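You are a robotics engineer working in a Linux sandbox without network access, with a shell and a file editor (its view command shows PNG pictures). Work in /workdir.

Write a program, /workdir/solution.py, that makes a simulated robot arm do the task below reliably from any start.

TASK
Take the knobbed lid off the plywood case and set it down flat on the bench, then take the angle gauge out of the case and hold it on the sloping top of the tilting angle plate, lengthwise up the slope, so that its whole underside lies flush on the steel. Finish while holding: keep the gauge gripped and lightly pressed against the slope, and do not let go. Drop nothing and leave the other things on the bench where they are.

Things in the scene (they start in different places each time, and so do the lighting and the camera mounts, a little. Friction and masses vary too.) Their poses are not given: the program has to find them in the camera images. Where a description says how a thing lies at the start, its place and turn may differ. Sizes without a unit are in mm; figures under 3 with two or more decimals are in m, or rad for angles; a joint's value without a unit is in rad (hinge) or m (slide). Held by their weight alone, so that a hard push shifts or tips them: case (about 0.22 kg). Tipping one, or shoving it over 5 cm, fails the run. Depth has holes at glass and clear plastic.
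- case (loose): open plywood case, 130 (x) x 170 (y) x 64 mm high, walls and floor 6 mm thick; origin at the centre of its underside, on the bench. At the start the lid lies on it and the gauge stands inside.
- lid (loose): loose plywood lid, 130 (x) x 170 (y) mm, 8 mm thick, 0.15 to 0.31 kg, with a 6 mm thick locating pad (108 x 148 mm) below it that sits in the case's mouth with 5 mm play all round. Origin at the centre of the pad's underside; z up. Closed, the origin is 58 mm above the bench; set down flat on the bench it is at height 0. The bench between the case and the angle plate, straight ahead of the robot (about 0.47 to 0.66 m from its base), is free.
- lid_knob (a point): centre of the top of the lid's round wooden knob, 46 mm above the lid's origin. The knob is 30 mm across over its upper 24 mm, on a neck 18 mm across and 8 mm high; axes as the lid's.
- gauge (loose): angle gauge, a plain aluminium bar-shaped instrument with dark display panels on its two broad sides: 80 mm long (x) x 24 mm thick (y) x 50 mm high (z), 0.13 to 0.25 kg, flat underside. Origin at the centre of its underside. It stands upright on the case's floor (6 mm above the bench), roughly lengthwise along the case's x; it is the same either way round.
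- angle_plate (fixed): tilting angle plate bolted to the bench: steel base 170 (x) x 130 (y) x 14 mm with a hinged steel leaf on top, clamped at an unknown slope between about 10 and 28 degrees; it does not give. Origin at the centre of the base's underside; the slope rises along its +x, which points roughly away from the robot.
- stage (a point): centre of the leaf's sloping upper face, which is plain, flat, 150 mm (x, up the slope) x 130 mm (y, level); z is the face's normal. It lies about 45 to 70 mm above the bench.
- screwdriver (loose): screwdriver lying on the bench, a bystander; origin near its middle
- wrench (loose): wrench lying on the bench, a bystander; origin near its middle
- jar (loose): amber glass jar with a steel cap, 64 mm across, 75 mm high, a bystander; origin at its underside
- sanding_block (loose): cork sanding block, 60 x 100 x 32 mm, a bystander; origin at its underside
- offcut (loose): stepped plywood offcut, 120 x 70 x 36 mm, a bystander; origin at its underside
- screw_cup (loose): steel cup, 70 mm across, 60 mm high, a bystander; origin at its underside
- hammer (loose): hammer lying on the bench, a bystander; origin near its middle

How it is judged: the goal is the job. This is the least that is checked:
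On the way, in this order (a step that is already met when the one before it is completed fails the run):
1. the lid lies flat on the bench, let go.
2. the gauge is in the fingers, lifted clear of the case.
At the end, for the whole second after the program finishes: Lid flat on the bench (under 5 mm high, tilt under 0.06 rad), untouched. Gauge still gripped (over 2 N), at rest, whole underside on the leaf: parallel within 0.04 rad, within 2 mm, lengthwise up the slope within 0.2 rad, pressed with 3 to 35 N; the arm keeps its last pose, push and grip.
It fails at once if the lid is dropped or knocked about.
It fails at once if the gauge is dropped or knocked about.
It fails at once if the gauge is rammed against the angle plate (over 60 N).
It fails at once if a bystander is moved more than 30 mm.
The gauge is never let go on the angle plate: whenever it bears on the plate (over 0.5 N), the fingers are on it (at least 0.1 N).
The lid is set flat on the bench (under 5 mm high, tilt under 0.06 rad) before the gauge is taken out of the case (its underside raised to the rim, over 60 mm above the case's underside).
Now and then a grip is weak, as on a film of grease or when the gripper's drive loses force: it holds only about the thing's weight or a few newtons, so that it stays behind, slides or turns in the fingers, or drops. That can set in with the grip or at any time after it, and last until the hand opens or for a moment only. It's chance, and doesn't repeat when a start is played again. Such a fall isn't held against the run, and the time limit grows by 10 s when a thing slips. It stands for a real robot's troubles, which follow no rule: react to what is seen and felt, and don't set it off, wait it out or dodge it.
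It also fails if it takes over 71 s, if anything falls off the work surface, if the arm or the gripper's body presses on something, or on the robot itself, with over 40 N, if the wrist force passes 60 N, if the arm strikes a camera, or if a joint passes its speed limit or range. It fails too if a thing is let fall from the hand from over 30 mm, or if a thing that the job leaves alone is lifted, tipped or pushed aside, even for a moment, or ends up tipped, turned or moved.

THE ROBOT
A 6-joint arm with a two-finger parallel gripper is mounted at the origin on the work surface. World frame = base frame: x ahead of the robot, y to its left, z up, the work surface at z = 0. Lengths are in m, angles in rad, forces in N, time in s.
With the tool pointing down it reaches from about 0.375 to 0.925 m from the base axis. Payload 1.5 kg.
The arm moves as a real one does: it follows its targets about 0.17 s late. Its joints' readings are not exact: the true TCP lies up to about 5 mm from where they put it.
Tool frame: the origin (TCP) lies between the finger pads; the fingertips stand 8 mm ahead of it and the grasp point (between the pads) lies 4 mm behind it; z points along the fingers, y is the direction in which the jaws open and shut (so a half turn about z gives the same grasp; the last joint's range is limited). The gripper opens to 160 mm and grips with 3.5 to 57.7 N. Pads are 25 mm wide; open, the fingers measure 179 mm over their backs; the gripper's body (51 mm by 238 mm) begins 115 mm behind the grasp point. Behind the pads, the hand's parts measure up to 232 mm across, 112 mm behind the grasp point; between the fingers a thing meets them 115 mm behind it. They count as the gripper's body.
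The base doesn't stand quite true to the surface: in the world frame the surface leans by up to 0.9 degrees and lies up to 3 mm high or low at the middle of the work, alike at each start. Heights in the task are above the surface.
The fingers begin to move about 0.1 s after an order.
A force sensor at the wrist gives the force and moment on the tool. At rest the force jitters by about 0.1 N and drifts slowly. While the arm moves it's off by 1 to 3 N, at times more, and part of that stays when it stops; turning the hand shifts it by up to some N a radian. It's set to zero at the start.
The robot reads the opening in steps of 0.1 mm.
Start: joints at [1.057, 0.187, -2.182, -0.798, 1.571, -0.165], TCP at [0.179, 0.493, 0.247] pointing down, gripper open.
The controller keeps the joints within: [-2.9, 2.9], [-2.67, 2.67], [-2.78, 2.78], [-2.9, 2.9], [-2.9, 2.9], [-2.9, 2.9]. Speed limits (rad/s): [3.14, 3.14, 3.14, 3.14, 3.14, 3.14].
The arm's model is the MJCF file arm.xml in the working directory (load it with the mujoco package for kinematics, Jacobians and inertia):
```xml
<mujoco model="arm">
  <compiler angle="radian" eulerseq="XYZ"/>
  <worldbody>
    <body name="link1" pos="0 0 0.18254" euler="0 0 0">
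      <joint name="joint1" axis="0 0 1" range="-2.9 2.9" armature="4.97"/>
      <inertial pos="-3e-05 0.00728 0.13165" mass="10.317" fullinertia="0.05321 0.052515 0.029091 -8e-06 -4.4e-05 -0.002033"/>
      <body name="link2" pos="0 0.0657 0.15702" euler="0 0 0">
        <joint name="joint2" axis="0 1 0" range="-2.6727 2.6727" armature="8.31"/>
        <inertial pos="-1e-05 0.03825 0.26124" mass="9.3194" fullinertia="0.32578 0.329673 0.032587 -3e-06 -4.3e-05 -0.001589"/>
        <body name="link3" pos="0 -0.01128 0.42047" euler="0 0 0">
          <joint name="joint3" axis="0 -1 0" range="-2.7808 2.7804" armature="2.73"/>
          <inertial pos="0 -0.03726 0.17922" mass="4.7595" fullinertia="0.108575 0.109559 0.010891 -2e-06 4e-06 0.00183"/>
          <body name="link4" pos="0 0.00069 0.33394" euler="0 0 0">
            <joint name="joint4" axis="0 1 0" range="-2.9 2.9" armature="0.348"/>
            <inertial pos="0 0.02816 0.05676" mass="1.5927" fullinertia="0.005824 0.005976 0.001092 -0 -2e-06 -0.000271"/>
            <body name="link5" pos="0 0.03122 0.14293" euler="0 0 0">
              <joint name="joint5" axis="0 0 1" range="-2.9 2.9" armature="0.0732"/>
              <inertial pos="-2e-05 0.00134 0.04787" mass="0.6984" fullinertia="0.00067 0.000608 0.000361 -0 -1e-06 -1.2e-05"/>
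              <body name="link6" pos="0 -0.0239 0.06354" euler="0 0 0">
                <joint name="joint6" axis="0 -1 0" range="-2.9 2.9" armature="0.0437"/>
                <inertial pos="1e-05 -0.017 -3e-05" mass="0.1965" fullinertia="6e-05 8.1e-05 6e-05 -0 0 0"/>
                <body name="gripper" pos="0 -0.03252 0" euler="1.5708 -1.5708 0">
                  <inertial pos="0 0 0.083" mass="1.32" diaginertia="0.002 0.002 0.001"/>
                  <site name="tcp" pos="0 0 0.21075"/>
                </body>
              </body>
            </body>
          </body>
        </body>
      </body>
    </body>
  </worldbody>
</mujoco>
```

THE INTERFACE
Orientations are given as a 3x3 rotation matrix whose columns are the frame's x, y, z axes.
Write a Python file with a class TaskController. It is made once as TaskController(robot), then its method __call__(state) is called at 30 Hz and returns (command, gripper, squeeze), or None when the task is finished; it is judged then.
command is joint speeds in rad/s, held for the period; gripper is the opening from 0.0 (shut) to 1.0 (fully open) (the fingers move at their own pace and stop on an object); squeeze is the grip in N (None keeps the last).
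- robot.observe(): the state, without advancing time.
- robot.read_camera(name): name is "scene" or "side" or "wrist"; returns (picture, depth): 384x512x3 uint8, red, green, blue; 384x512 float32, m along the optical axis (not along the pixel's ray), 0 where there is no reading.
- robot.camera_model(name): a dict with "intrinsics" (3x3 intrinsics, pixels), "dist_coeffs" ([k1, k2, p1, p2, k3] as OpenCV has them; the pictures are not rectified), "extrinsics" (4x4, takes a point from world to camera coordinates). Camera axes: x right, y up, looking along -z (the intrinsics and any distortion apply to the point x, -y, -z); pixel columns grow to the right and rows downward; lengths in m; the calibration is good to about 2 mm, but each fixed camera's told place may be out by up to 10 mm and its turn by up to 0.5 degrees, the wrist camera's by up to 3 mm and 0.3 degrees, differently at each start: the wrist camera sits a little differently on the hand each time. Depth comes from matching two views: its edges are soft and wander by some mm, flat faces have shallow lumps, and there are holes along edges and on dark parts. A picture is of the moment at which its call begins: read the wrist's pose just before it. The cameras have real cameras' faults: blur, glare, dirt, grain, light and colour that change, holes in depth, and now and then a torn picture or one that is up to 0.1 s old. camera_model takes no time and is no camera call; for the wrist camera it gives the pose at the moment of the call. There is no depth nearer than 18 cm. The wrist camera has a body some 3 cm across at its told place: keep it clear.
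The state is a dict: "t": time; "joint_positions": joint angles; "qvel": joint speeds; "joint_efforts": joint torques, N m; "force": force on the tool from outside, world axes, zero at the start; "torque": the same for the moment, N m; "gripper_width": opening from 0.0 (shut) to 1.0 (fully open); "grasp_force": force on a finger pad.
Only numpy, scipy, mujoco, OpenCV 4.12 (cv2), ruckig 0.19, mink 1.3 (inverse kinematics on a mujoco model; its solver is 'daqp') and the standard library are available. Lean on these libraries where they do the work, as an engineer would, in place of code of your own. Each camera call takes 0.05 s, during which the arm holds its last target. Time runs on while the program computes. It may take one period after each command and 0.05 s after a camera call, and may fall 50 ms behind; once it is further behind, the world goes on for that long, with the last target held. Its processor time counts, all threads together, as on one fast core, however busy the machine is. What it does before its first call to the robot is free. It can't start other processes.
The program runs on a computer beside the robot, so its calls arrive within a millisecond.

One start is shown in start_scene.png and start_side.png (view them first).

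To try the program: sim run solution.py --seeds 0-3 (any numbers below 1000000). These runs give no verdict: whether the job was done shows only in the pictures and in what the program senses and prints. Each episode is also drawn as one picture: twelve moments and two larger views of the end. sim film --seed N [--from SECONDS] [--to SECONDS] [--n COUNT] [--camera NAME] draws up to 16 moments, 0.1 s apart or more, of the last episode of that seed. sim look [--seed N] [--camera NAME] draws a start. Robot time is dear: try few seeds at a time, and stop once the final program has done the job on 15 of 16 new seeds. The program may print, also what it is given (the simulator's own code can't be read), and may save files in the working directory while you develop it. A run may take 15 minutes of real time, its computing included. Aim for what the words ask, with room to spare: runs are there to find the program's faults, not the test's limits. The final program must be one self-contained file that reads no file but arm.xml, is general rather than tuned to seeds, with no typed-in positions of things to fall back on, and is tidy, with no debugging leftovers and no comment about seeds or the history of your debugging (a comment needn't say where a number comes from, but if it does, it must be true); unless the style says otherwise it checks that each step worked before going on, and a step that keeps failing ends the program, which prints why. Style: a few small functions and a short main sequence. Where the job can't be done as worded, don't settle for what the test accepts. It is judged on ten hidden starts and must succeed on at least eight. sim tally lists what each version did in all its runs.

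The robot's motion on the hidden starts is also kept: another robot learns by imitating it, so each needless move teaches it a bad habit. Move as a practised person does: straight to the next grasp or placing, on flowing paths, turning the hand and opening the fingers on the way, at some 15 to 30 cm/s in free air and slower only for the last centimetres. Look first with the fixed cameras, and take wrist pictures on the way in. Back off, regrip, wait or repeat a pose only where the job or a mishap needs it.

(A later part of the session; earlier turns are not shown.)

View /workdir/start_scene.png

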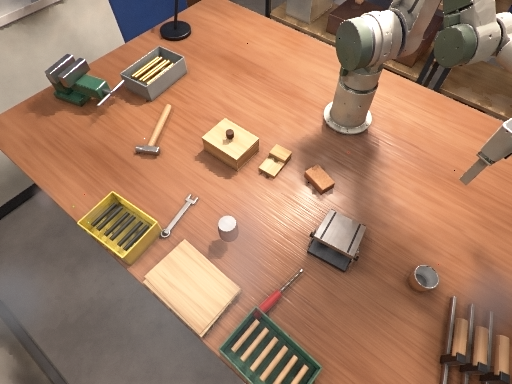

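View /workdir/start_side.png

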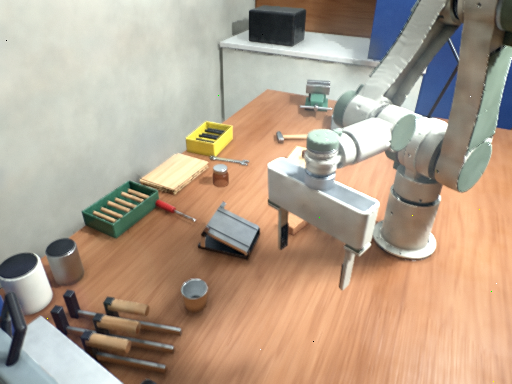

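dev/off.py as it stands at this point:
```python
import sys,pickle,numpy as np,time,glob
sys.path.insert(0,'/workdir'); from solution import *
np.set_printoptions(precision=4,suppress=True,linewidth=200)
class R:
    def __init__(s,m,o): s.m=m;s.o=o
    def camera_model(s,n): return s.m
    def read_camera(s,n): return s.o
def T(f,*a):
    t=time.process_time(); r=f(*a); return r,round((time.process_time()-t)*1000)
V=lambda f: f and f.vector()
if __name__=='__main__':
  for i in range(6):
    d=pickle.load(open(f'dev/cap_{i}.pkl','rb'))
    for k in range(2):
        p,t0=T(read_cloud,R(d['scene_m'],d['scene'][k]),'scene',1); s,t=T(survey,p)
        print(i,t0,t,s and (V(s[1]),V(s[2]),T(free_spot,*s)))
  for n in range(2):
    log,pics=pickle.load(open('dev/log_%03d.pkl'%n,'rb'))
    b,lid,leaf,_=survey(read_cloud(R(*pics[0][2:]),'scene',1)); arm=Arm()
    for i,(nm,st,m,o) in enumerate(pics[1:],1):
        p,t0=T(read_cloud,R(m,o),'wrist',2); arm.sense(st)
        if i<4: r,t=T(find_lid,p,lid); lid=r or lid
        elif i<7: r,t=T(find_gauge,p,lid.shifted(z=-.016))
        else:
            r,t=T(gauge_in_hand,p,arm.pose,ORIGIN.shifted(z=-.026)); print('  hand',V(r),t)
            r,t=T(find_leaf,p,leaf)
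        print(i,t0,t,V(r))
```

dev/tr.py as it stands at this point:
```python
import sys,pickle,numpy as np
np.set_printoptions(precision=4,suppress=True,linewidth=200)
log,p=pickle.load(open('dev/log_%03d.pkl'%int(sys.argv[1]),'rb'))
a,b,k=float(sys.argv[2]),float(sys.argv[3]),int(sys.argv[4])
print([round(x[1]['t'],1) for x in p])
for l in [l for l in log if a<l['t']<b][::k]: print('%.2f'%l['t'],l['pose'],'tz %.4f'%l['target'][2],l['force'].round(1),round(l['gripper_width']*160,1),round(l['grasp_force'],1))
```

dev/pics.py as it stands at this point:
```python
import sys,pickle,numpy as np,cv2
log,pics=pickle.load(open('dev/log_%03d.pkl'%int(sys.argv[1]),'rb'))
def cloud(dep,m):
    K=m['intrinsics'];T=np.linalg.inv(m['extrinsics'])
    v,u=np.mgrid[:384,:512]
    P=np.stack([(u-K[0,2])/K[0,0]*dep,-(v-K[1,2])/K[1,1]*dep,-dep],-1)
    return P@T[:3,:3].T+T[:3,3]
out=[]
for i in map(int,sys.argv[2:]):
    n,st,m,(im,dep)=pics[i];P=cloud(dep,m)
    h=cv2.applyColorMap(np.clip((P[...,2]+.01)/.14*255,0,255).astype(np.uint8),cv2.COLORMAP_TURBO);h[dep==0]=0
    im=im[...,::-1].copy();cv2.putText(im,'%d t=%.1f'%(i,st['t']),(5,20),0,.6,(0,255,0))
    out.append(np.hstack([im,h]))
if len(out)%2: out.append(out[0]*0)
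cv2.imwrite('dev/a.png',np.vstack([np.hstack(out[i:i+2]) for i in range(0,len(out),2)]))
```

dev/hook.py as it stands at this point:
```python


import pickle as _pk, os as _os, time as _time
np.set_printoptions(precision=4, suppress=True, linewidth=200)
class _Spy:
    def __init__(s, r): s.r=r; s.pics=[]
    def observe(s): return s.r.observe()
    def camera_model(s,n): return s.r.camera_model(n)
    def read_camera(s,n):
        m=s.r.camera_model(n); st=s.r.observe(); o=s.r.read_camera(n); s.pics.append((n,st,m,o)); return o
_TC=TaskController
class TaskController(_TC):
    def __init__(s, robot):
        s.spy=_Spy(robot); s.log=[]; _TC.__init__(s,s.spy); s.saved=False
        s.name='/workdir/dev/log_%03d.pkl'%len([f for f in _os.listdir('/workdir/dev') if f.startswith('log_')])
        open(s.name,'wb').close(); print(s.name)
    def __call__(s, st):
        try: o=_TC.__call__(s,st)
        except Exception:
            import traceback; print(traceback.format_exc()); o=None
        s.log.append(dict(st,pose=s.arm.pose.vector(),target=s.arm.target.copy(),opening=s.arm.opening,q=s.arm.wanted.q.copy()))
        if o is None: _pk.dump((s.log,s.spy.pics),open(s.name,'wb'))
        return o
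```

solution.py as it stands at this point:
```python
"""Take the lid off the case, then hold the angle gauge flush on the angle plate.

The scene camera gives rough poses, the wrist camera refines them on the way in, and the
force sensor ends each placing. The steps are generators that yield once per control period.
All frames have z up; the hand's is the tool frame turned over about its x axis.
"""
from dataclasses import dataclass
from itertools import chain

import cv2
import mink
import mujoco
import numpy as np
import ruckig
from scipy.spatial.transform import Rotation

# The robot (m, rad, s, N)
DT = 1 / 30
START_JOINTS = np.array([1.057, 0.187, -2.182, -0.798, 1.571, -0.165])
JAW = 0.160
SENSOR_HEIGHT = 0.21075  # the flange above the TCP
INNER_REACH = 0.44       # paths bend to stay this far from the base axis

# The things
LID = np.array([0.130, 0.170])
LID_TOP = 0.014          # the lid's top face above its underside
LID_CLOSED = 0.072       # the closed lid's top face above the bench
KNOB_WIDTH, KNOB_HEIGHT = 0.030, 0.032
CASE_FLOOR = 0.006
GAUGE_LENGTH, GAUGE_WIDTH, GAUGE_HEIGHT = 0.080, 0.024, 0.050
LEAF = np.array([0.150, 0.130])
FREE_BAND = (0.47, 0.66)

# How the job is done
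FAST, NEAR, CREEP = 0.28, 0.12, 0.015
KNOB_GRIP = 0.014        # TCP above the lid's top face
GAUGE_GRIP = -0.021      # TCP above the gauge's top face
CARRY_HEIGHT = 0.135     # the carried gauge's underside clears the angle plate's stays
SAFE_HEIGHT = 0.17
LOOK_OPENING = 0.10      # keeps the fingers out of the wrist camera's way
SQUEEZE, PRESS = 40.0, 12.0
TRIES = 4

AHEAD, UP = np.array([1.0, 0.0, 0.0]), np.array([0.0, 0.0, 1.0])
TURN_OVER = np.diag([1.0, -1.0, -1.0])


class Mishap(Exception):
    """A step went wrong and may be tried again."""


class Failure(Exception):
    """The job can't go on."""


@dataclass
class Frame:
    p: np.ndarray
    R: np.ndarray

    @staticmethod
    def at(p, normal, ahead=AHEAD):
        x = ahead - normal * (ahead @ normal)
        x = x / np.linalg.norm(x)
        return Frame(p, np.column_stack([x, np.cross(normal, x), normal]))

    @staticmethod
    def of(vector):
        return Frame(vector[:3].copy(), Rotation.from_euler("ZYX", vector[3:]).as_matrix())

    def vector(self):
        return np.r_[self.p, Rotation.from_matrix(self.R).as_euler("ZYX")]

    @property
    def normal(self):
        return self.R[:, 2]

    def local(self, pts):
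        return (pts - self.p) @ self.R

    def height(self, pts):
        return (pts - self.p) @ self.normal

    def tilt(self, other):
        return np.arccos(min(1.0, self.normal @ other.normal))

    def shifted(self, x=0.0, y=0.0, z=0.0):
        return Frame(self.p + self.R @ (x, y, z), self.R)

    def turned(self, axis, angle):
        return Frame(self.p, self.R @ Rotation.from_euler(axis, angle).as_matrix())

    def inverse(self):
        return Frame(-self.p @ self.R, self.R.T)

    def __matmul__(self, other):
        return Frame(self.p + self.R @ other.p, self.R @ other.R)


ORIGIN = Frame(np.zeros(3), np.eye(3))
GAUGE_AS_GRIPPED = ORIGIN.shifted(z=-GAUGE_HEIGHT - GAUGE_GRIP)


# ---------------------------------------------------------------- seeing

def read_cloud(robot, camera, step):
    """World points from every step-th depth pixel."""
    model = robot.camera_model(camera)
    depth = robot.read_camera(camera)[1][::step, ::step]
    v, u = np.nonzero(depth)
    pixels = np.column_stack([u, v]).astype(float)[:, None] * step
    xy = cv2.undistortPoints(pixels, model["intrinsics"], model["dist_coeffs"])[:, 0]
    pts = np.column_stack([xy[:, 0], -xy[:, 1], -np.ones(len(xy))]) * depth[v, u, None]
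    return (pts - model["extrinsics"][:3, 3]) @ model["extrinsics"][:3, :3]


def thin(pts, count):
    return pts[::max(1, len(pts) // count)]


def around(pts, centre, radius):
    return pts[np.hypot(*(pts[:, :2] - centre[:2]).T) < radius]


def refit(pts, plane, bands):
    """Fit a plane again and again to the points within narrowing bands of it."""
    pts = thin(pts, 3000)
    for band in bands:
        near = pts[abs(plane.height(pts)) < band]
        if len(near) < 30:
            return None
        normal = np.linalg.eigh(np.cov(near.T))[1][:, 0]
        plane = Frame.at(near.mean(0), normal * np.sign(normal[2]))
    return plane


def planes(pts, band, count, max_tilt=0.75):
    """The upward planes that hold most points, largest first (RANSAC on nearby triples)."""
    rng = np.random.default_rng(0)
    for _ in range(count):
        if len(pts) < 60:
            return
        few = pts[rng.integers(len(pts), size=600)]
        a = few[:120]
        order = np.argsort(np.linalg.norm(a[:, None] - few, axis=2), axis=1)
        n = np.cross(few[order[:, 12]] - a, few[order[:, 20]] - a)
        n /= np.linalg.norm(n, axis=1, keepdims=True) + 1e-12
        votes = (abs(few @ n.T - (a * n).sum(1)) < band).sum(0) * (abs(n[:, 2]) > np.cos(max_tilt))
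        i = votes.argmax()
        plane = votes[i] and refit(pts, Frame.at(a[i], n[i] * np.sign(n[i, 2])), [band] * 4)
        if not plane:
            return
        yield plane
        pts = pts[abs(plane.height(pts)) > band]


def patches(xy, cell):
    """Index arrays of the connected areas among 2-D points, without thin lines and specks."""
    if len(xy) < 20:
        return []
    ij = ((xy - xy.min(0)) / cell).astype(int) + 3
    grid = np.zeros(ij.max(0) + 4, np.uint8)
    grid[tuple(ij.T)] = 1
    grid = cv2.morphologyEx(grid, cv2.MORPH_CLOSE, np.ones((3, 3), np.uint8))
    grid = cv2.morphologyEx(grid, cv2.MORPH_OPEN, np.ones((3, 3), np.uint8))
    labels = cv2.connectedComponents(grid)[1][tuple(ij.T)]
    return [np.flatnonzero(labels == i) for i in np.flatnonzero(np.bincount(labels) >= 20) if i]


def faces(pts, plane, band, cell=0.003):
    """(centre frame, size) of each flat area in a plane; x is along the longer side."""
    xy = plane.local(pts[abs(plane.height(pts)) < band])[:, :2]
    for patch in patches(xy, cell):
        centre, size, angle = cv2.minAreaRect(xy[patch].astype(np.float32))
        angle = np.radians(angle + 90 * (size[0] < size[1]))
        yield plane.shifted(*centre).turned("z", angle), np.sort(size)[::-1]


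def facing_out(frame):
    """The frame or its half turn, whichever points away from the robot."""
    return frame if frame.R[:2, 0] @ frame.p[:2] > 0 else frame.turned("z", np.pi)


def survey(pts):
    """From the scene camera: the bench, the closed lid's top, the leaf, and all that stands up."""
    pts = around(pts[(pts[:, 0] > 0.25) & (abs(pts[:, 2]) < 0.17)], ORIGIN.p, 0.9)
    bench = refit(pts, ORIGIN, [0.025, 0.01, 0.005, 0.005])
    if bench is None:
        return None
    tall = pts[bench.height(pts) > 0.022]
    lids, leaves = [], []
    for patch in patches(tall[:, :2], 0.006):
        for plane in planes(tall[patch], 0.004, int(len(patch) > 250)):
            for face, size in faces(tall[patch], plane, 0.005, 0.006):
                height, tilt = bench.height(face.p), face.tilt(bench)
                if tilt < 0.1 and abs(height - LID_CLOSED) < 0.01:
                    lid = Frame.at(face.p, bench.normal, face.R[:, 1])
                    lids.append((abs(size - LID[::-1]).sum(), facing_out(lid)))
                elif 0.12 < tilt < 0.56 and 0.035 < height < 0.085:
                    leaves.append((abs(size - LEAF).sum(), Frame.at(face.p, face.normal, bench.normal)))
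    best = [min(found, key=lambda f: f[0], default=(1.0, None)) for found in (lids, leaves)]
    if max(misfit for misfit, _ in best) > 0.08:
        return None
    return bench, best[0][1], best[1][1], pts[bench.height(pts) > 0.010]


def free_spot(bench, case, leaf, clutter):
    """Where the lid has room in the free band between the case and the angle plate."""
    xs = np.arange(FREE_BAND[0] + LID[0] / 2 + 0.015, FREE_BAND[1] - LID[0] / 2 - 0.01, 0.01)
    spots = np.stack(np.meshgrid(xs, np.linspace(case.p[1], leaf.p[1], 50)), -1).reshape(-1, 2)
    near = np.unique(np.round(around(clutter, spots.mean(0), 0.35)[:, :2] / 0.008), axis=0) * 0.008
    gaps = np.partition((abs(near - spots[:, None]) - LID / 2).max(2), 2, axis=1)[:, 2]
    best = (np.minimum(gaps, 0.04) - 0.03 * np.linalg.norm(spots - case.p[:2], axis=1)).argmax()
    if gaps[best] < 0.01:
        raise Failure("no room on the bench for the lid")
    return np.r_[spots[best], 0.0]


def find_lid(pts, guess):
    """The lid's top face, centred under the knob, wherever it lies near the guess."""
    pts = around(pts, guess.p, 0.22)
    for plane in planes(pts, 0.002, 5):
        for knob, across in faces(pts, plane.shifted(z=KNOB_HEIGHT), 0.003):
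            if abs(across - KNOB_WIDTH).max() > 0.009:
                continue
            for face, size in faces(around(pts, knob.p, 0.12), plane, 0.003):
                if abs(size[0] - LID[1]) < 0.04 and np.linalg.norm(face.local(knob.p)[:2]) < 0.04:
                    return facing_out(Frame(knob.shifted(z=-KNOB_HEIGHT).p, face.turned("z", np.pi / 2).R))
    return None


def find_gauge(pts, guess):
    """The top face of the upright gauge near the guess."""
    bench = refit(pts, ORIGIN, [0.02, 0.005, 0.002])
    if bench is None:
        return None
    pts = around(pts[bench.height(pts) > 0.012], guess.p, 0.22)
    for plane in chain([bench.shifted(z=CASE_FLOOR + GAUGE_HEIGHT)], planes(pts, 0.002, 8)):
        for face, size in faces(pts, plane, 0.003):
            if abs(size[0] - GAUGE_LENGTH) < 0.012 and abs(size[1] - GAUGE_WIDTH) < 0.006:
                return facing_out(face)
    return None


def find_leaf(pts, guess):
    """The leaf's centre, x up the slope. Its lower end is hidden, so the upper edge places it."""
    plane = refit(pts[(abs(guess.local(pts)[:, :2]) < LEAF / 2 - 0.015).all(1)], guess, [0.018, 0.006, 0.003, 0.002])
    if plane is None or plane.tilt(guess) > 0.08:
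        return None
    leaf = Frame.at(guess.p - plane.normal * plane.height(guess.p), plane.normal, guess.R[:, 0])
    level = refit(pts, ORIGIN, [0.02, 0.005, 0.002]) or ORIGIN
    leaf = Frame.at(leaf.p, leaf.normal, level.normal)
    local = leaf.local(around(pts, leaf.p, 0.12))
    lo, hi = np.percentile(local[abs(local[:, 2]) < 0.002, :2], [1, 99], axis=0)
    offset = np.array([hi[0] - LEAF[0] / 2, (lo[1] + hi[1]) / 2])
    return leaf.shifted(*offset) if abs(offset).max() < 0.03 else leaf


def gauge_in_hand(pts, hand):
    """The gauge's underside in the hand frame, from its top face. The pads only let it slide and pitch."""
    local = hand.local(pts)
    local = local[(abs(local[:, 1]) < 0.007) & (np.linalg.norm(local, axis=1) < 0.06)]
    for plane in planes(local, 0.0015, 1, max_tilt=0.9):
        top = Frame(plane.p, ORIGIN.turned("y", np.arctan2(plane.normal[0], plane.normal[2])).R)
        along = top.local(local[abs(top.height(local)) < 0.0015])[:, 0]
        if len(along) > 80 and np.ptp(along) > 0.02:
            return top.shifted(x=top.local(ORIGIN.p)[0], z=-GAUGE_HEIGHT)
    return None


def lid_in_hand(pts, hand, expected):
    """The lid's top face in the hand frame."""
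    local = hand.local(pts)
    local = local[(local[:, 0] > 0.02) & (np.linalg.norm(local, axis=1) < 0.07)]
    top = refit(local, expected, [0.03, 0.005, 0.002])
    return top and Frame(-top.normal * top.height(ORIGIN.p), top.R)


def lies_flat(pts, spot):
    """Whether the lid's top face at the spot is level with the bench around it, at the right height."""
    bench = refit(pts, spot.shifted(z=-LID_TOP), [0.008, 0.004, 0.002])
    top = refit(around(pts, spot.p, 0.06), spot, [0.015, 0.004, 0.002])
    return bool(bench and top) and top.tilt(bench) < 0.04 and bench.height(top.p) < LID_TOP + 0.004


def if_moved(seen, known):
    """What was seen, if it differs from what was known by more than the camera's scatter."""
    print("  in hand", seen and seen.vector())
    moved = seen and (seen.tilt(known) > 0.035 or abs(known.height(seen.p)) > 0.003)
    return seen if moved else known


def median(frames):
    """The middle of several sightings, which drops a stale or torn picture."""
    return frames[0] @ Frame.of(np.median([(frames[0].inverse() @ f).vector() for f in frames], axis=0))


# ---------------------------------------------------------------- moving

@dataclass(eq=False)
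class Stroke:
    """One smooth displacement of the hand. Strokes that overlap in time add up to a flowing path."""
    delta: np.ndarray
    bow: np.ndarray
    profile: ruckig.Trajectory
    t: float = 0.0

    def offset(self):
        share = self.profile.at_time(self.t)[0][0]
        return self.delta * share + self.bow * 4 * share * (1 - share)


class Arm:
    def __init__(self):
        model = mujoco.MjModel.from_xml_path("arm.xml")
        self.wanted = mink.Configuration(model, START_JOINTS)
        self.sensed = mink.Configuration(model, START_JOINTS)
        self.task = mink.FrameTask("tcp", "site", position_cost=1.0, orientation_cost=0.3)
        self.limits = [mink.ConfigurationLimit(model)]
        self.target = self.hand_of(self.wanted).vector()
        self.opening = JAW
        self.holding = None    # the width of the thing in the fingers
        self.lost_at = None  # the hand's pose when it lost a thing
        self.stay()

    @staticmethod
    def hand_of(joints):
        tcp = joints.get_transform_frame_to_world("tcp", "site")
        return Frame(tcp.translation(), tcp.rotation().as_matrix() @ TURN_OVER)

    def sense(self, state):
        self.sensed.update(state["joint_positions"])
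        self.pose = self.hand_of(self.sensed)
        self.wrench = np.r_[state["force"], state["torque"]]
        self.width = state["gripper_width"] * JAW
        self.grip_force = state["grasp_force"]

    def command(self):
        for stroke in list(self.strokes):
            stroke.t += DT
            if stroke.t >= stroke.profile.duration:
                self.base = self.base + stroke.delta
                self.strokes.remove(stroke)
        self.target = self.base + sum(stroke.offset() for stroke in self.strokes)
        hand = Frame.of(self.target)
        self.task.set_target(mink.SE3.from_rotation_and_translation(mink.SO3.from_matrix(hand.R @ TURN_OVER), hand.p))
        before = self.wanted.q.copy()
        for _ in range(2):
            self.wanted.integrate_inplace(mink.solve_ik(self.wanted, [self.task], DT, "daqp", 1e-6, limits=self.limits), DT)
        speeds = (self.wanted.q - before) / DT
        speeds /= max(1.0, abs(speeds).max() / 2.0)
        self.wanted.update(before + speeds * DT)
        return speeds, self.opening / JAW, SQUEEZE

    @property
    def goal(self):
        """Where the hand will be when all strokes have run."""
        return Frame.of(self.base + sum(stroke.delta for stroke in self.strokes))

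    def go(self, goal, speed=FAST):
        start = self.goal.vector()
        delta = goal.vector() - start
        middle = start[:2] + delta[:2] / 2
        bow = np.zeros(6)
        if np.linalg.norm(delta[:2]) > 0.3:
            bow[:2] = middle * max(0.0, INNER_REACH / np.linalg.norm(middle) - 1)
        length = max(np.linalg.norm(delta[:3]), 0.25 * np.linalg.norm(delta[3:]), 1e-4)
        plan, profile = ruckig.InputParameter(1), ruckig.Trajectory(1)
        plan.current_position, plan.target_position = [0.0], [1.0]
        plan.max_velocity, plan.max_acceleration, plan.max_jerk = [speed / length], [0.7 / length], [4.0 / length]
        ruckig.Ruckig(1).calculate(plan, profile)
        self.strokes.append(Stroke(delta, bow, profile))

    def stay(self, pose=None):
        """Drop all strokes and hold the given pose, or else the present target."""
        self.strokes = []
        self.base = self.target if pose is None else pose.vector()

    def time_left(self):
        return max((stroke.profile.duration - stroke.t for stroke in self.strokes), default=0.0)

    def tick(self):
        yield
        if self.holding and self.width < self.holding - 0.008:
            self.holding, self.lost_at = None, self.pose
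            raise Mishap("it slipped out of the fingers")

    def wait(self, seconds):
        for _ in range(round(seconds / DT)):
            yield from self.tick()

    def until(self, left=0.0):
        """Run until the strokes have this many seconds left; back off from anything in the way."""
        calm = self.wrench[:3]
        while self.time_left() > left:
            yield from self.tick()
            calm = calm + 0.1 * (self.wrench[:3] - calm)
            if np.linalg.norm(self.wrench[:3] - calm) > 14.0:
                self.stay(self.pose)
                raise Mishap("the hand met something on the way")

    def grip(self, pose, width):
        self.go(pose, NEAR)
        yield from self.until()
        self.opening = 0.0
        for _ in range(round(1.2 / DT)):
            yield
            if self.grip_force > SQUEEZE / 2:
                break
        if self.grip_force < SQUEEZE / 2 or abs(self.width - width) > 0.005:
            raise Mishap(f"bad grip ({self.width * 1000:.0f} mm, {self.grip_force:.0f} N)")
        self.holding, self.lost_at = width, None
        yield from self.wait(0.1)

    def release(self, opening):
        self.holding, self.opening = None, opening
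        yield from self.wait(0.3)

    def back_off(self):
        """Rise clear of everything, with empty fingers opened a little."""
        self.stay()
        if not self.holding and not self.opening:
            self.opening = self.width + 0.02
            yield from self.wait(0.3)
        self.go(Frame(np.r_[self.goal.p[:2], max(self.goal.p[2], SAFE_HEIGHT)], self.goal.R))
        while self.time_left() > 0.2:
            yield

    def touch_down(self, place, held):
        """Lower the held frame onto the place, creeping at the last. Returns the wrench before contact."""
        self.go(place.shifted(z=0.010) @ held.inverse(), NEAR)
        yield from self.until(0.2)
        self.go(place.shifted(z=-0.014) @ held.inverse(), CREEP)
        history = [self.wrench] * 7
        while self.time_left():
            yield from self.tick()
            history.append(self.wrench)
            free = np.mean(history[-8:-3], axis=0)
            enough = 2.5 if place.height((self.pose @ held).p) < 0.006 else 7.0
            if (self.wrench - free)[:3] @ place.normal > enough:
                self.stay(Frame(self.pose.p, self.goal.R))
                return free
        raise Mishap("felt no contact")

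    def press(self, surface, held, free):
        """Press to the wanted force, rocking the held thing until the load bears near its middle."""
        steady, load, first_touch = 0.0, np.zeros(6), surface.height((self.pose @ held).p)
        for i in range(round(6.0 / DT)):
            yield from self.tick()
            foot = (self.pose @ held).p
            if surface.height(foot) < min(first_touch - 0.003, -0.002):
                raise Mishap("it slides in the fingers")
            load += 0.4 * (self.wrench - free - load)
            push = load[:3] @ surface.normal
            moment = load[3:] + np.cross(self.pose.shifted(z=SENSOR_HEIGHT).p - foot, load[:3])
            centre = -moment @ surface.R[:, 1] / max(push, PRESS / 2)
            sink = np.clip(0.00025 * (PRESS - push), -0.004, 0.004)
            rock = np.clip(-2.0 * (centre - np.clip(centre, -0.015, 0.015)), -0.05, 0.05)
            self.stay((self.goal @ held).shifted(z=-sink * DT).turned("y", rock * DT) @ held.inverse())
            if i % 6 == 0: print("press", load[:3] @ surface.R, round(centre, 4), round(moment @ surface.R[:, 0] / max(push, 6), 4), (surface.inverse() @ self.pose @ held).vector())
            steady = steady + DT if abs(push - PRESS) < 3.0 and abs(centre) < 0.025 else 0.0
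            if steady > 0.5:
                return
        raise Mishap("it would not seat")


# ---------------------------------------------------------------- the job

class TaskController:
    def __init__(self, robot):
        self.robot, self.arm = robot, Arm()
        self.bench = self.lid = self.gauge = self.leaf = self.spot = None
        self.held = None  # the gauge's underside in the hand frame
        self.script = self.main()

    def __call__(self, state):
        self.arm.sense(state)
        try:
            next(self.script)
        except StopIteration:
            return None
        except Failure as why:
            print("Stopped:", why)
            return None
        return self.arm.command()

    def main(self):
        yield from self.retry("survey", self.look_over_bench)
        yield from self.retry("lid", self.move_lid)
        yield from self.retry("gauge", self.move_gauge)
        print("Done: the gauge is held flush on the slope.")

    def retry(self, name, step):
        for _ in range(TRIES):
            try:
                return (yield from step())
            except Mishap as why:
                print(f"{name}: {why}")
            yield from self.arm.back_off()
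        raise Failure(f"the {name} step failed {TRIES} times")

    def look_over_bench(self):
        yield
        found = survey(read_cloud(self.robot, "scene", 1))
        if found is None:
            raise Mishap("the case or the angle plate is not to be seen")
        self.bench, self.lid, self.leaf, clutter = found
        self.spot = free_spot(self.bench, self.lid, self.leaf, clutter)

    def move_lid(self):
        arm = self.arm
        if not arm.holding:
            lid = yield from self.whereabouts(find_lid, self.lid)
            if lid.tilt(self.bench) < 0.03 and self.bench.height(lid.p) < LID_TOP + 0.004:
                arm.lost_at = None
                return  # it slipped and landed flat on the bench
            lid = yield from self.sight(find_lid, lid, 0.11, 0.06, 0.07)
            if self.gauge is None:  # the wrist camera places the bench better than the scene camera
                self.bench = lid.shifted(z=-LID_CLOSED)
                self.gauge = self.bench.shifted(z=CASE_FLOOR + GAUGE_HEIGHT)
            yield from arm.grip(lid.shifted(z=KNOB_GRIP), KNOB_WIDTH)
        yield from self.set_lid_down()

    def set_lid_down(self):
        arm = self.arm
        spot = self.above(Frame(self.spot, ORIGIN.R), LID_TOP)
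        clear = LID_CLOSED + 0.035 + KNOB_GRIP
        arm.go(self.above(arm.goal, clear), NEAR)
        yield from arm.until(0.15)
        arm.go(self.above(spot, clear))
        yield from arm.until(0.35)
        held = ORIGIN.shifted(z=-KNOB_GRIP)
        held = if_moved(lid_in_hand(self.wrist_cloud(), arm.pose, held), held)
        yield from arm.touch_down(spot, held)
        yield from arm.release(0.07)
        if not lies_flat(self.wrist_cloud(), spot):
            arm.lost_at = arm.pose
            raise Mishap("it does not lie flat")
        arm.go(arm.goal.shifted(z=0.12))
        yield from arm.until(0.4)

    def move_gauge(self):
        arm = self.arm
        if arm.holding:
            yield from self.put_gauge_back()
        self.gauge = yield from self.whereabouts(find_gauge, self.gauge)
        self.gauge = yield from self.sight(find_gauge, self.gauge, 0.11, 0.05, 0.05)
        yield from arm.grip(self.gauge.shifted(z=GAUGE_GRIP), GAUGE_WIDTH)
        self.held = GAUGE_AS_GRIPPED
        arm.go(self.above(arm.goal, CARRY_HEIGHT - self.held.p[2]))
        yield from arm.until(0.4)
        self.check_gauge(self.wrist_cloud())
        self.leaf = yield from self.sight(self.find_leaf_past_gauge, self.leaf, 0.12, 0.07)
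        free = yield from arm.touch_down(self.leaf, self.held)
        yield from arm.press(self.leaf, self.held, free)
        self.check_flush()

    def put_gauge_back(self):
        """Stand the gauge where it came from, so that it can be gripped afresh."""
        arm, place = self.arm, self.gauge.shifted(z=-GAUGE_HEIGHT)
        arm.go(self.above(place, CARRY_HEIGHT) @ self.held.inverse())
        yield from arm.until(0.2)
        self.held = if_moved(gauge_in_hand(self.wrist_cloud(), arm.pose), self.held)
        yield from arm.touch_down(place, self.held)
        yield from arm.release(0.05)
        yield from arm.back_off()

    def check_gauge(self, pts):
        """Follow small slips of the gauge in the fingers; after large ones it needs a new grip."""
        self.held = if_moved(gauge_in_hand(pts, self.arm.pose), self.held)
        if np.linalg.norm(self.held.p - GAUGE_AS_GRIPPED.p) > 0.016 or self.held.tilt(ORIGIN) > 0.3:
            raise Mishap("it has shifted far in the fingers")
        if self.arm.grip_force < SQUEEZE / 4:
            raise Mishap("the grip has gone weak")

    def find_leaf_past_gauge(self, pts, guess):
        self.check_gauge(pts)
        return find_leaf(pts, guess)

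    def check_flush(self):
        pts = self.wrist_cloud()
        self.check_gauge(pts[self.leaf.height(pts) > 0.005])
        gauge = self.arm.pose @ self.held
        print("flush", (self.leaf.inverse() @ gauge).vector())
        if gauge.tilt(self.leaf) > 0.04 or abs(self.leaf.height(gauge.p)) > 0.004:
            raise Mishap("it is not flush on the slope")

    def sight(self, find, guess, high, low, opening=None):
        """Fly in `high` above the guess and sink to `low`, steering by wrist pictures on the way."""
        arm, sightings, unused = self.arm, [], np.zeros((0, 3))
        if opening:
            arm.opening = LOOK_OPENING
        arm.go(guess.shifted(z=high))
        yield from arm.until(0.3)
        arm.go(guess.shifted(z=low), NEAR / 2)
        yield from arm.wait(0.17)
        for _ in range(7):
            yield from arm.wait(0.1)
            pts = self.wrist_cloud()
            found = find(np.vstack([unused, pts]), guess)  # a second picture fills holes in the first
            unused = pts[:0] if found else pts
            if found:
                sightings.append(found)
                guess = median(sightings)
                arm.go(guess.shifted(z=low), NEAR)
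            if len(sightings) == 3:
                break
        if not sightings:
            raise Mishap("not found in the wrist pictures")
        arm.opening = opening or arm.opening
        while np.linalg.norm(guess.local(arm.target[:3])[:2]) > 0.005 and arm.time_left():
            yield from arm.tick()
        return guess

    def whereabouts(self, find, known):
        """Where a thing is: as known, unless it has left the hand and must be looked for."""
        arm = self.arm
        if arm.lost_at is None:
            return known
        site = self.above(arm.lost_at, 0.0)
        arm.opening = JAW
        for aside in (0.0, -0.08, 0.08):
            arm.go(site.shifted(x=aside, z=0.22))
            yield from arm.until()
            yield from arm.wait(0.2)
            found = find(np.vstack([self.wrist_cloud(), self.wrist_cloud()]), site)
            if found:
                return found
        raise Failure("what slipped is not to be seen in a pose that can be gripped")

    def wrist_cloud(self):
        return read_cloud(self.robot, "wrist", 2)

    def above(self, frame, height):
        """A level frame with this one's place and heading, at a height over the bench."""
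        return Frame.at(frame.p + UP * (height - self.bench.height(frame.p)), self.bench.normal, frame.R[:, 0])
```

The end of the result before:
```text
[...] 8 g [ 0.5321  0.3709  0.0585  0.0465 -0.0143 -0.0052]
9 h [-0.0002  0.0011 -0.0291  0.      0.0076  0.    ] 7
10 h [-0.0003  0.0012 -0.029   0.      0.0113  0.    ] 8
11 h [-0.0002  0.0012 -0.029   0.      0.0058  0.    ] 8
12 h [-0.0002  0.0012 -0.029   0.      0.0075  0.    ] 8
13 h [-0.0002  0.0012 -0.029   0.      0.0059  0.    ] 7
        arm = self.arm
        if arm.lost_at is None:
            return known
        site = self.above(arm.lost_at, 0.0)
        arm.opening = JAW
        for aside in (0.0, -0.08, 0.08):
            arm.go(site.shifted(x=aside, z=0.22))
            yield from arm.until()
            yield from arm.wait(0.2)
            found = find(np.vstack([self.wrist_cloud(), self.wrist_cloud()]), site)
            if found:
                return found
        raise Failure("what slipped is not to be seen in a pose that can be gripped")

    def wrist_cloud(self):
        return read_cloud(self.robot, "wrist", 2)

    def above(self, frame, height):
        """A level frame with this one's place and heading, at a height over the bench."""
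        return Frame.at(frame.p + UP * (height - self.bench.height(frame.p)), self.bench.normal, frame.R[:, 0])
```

```bash
cd /workdir; python - <<'E'
s=open('solution.py').read()
s=s.replace("top = Frame(plane.p, ORIGIN","top = Frame(plane.p * (1, 0, 1), ORIGIN")
open('solution.py','w').write(s)
h=open('dev/hook.py').read()
h=h.replace("open(s.name,'wb').close(); print(s.name)","open(s.name,'wb').close(); s.mode=MODES[int(s.name[-7:-4])%len(MODES)]; s.t0=s.p0=None; print(s.name,s.mode)")
h=h.replace("        s.log.append(","""        if o is not None and s.mode:
            w,dist=s.mode
            if s.arm.holding==w and s.p0 is None: s.p0=s.arm.pose.p.copy()
            if s.p0 is not None and s.t0 is None and np.linalg.norm(s.arm.target[:3]-s.p0)>dist: s.t0=st['t']; print('FORCED SLIP',s.t0,s.arm.pose.p)
            if s.t0 is not None and st['t']<s.t0+.5: o=(o[0],(w+.006)/.16,o[2])
        s.log.append(""")
open('dev/hook.py','w').write(h)
E
cat > dev/go.sh <<'E'
cd /workdir; (cat solution.py; echo "MODES=${2:-[None]}"; cat dev/hook.py) > dev/run.py; sim run dev/run.py --seeds $1
E
sh dev/go.sh 6-9 "[(.03,.001),(.03,.11),(.024,.03),(.024,.25)]" | grep -v press
```

```text
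seed 6: ran (27.74 s, 1.71 s of it while the program computed)
  peaks (forces smoothed over 0.04 s; joint_speed as a share of its limit): {'wrist_N': 11.7, 'joint_speed': 0.22}
  printed:
    /workdir/dev/log_006.pkl (0.024, 0.03)
      in hand [-0.0001 -0.     -0.0159 -0.      0.0045 -0.0018]
    FORCED SLIP 15.025 [ 0.5361 -0.3477  0.0483]
      in hand [ 0.0004  0.     -0.0916  0.     -0.0041  0.    ]
    gauge: it has shifted far in the fingers
    gauge: it slipped out of the fingers
      in hand [-0.0003  0.     -0.0318  0.      0.0082  0.    ]
      in hand [-0.0002  0.     -0.0319  0.      0.0056  0.    ]
      in hand [-0.0003  0.     -0.0318  0.      0.0093  0.    ]
      in hand [-0.0003  0.     -0.0318  0.      0.0096  0.    ]
      in hand [-0.0003  0.     -0.0318  0.      0.0098  0.    ]
    flush [ 0.0021  0.001   0.0018 -0.0007 -0.0078  0.0015]
    Done: the gauge is held flush on the slope.
seed 7: ran (2.63 s, 1.24 s of it while the program computed)
  peaks (forces smoothed over 0.04 s; joint_speed as a share of its limit): {'wrist_N': 0.12, 'joint_speed': 0.0}
  printed:
    /workdir/dev/log_009.pkl (0.03, 0.11)
    Stopped: no room on the bench for the lid
seed 8: ran (2.63 s, 1.25 s of it while the program computed)
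  peaks (forces smoothed over 0.04 s; joint_speed as a share of its limit): {'wrist_N': 0.12, 'joint_speed': 0.0}
  printed:
    /workdir/dev/log_008.pkl (0.03, 0.001)
    Stopped: no room on the bench for the lid
seed 9: ran (22.24 s, 1.31 s of it while the program computed)
  peaks (forces smoothed over 0.04 s; joint_speed as a share of its limit): {'wrist_N': 7.39, 'joint_speed': 0.48}
  printed:
    /workdir/dev/log_007.pkl (0.024, 0.25)
      in hand [-0.0001 -0.0001 -0.0155 -0.      0.0048 -0.0042]
      in hand [-0.0001  0.     -0.0311  0.      0.0031  0.    ]
    FORCED SLIP 16.0083 [ 0.4989 -0.1674  0.1676]
    gauge: it slipped out of the fingers
    Stopped: what slipped is not to be seen in a pose that can be gripped
seed 6 drawn, picture: /workdir/pics/film_16_6.png
seed 7 drawn, picture: /workdir/pics/film_16_7.png
seed 8 drawn, picture: /workdir/pics/film_16_8.png
seed 9 drawn, picture: /workdir/pics/film_16_9.png
4 run
```

```bash
cd /workdir; cat > dev/d2.py <<'E'
import sys; sys.path.insert(0,'dev')
from off import *
out=[]
for n in (8,9):
  log,pics=pickle.load(open('dev/log_%03d.pkl'%n,'rb'))
  pts=read_cloud(R(*pics[0][2:]),'scene',1)
  b,lid,leaf,cl=survey(pts); print(n,V(b),V(lid),V(leaf))
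  H=np.zeros((750,1100,3),np.uint8)
  for p in cl: cv2.circle(H,(int((.55-p[1])*1000),int((.95-p[0])*1000)),1,(0,255,int(min(255,b.height(p)*3000))),-1)
  for x in (.47,.66): cv2.line(H,(0,int((.95-x)*1000)),(1100,int((.95-x)*1000)),(255,255,255))
  out.append(np.hstack([H,cv2.resize(pics[0][3][0][...,::-1],(1000,750))]))
cv2.imwrite('dev/b.png',np.vstack(out))
E
python dev/d2.py; python dev/tr.py 7 0 0 1;  python dev/pics.py 7 10 12 14
```

View /workdir/dev/b.png

View /workdir/dev/a.png

```text
8 [ 0.5595  0.1391  0.0017  0.0002 -0.0147 -0.0105] [ 0.5105  0.1794  0.0722 -0.0741 -0.0154 -0.0093] [ 0.5545 -0.1756  0.0644 -0.0689 -0.4026 -0.0102]
9 [ 0.5542  0.1363  0.0021  0.     -0.005  -0.0019] [ 0.5355  0.1728  0.0733 -0.3658 -0.0053 -0.    ] [ 0.4765 -0.2007  0.054  -0.0293 -0.1996 -0.0018]
[0.0, 5.1, 5.2, 5.4, 8.4, 10.4, 12.5, 12.7, 12.8, 14.9, 18.2, 18.2, 19.4, 19.4, 20.8, 20.9]
```

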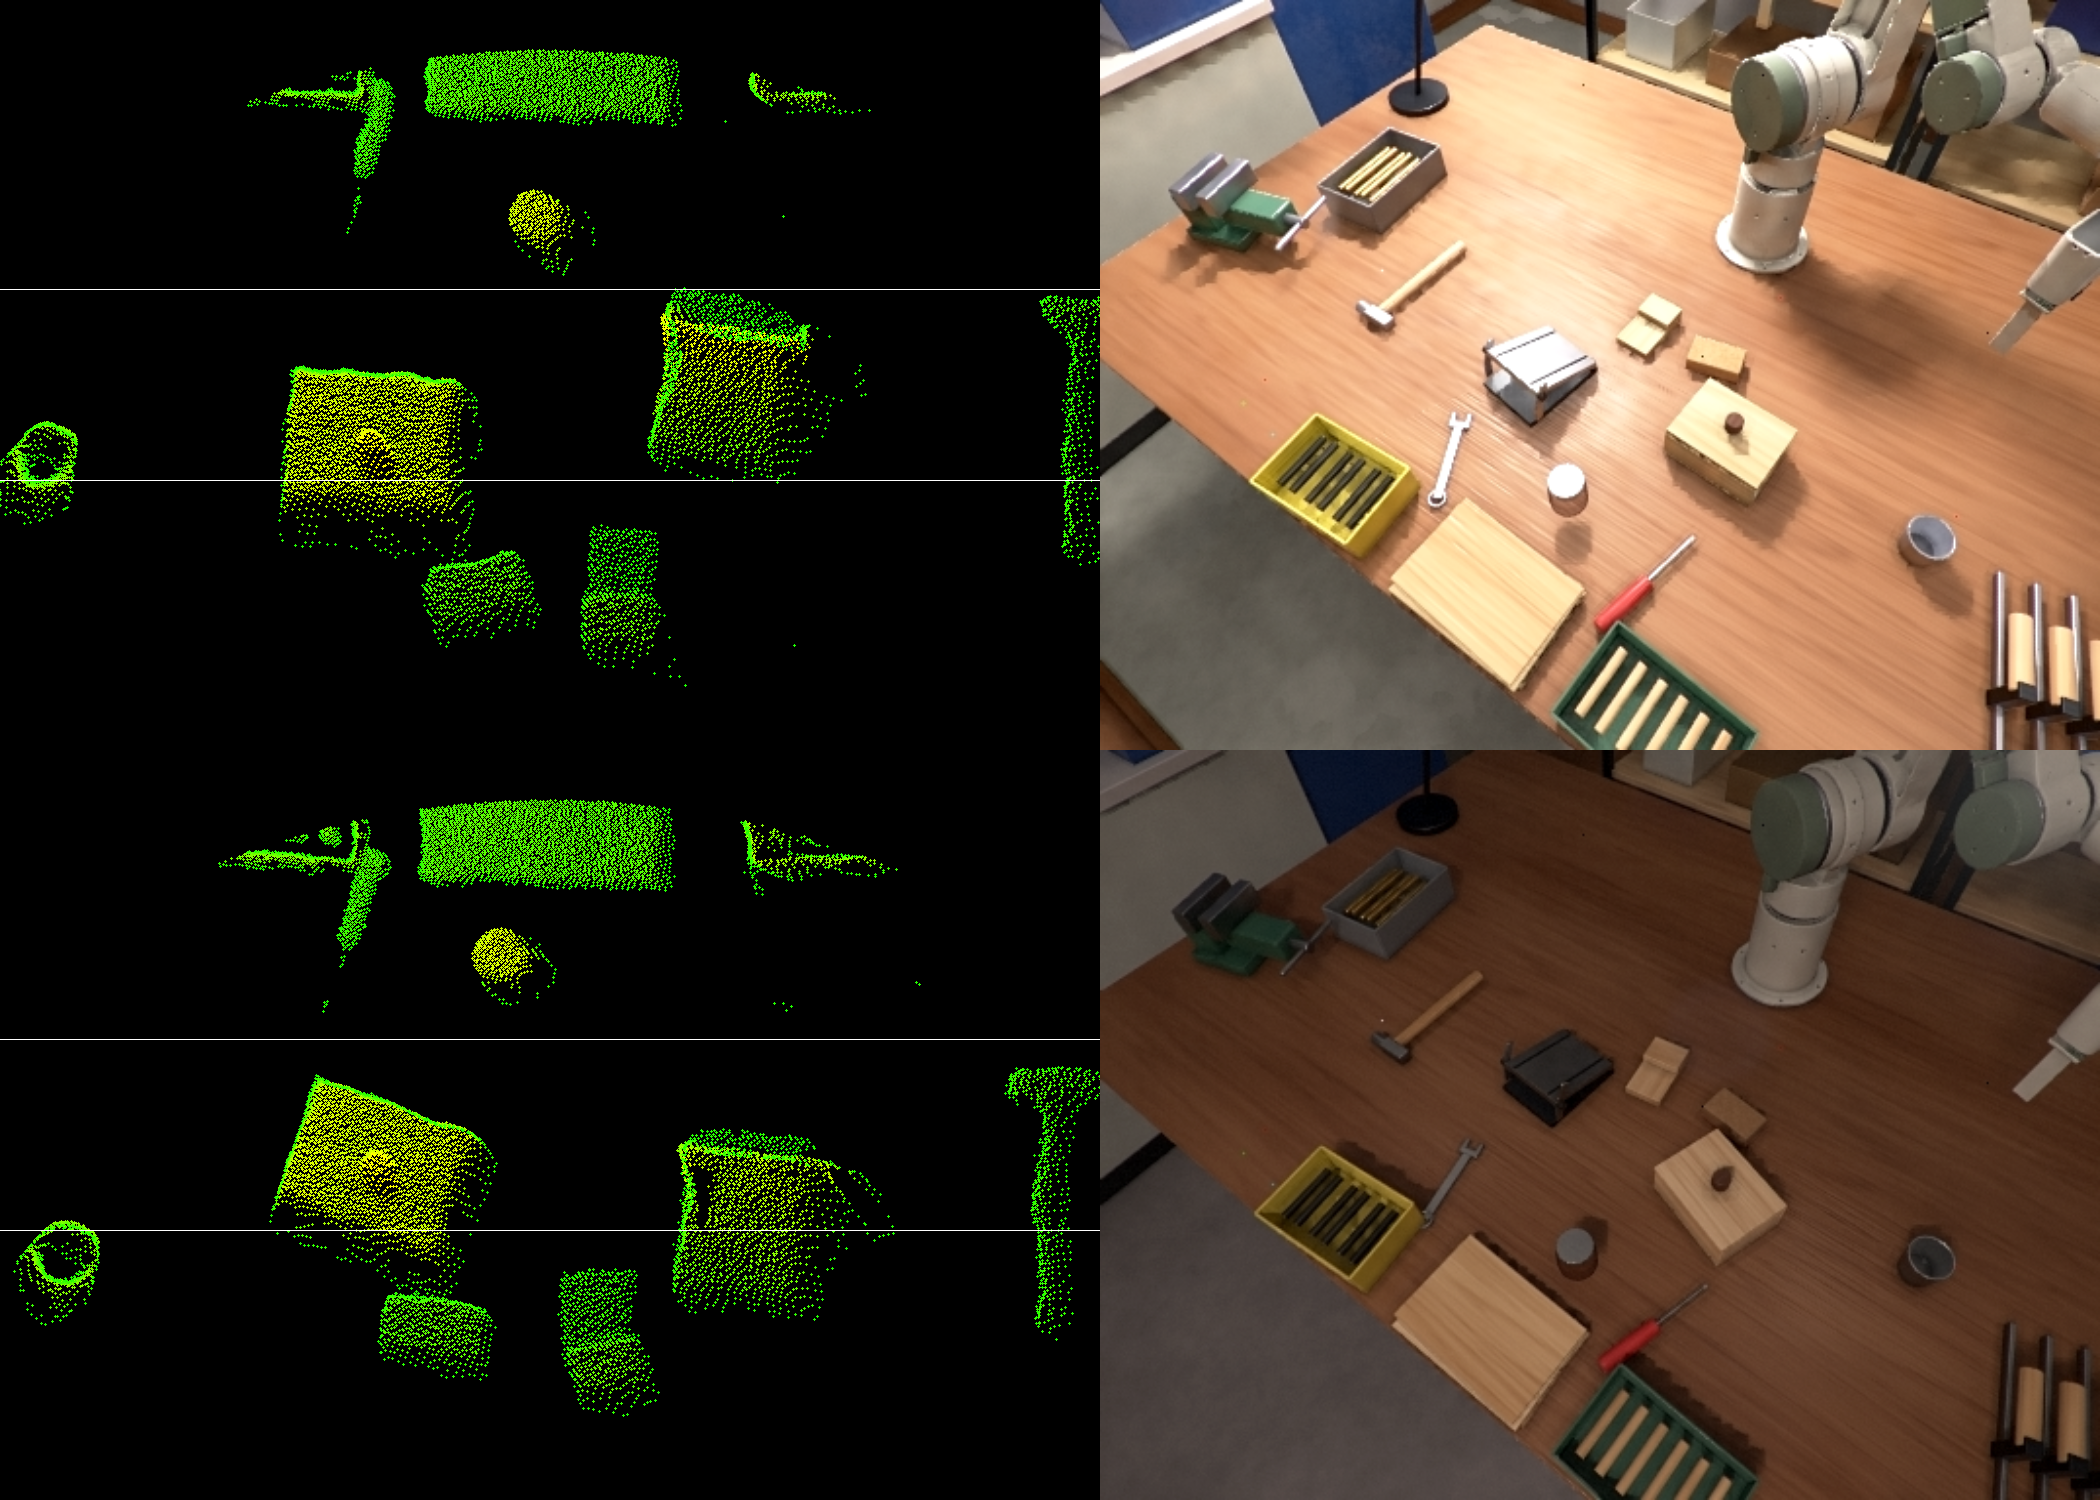

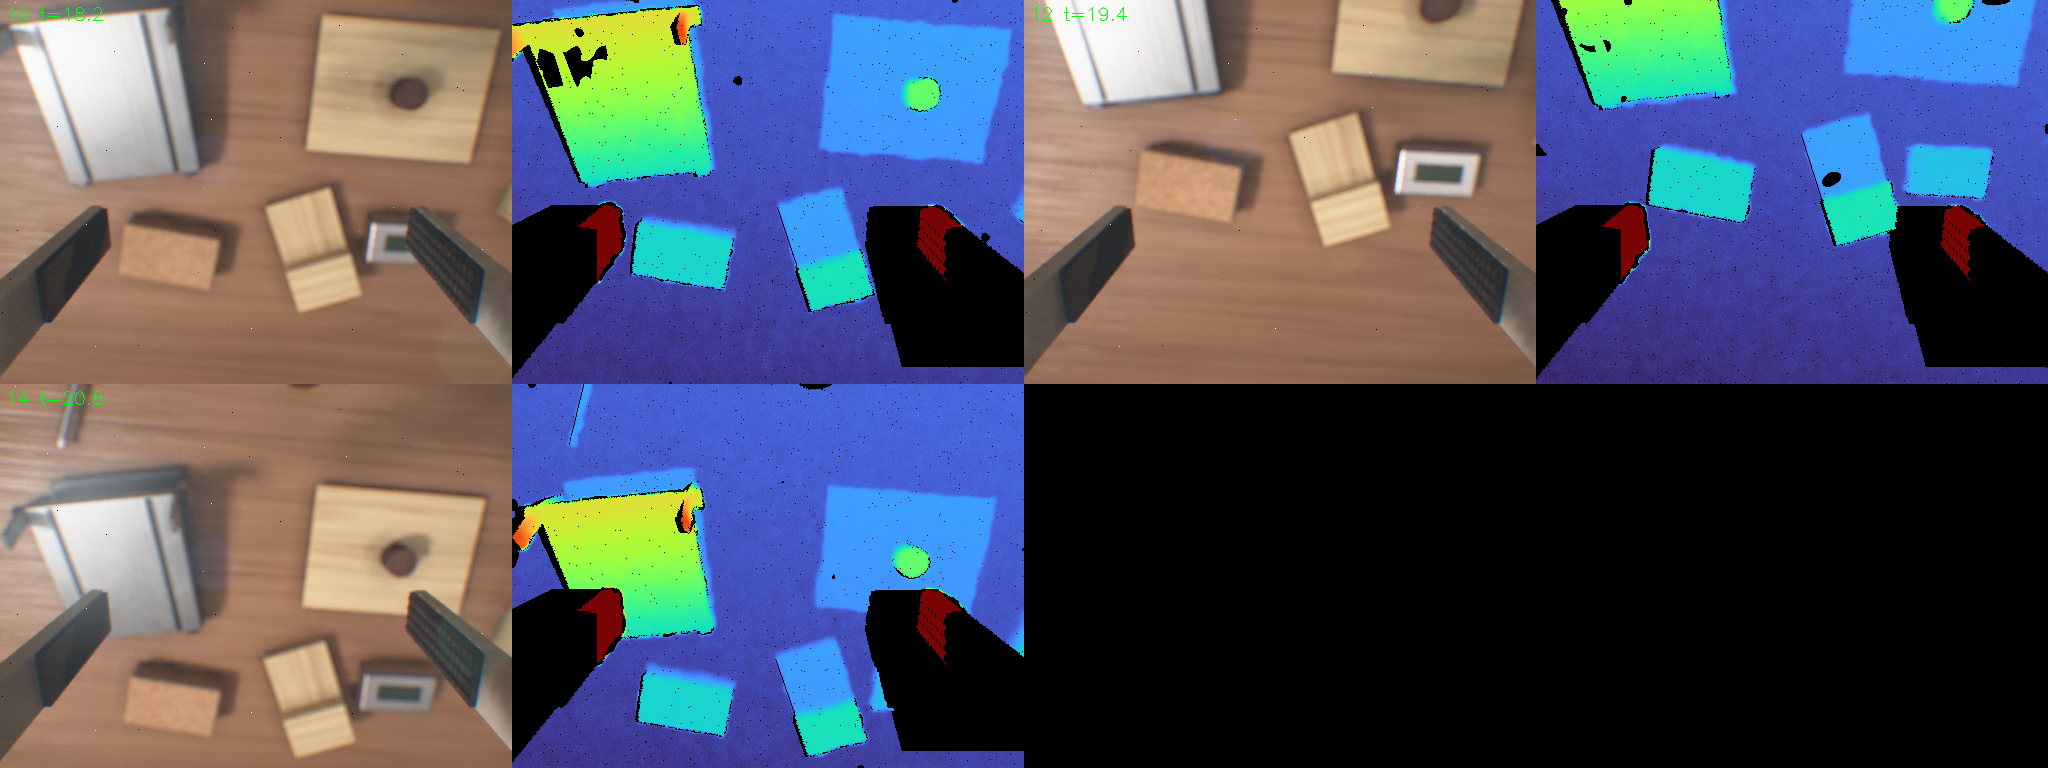

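```bash
cd /workdir; cat > dev/d3.py <<'E'
import sys; sys.path.insert(0,'dev')
from off import *
log,pics=pickle.load(open('dev/log_007.pkl','rb'))
out=[]
for i in (12,13):
    nm,st,m,o=pics[i]; pts=read_cloud(R(m,o),'wrist',1); b=refit(pts,ORIGIN,[.02,.005,.002])
    for f,s in faces(pts,b.shifted(z=.024),.003):
        print(V(f),s)
        if abs(s[0]-.08)<.01 and abs(s[1]-.05)<.01:
            v,u=np.mgrid[-200:200,-300:300]*.0002
            P=f.p+u[...,None]*f.R[:,0]-v[...,None]*f.R[:,1]
            c=P@m['extrinsics'][:3,:3].T+m['extrinsics'][:3,3];K=m['intrinsics']
            im=cv2.remap(o[0][...,::-1].copy(),(K[0,0]*c[...,0]/-c[...,2]+K[0,2]).astype('f4'),(K[1,1]*-c[...,1]/-c[...,2]+K[1,2]).astype('f4'),cv2.INTER_CUBIC)
            print(im[::10,250:350].mean((1,2)).round())
            cv2.rectangle(im,(100,75),(500,325),(0,255,0));out.append(im)
f=cv2.imread('pics/film_12_5.png');out2=cv2.resize(f[820:900,890:1010],(600,400),interpolation=cv2.INTER_CUBIC)
f=cv2.imread('pics/film_12_4.png');print(f.shape)
cv2.imwrite('dev/a.png',np.vstack([np.hstack(out[:2]),np.hstack([out2,cv2.resize(f[675:1125,600:1200],(600,400))])]))
E
python dev/d3.py
```

View /workdir/dev/a.png

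```text
[ 0.4138 -0.1324  0.0263  1.5914  0.0045 -0.0197] [0.082  0.0503]
[100. 105. 114. 116. 116. 115. 113. 112. 131. 163. 186. 197. 199. 199. 182. 144. 102.  75.  77.  78.  79.  77.  81.  84. 126. 174. 204. 213. 215. 207. 175. 129.  88.  80.  72.  65.  68.  79.  93.
 101.]
[ 0.4141 -0.1335  0.0263  1.6028  0.0045 -0.0197] [0.0806 0.0502]
[ 96. 105. 112. 114. 115. 114. 111. 113. 135. 167. 190. 199. 201. 199. 181. 139.  96.  77.  79.  79.  79.  80.  83.  89. 135. 184. 211. 217. 218. 208. 173. 123.  87.  80.  72.  66.  70.  82.  94.
 101.]
(1125, 1200, 3)
```

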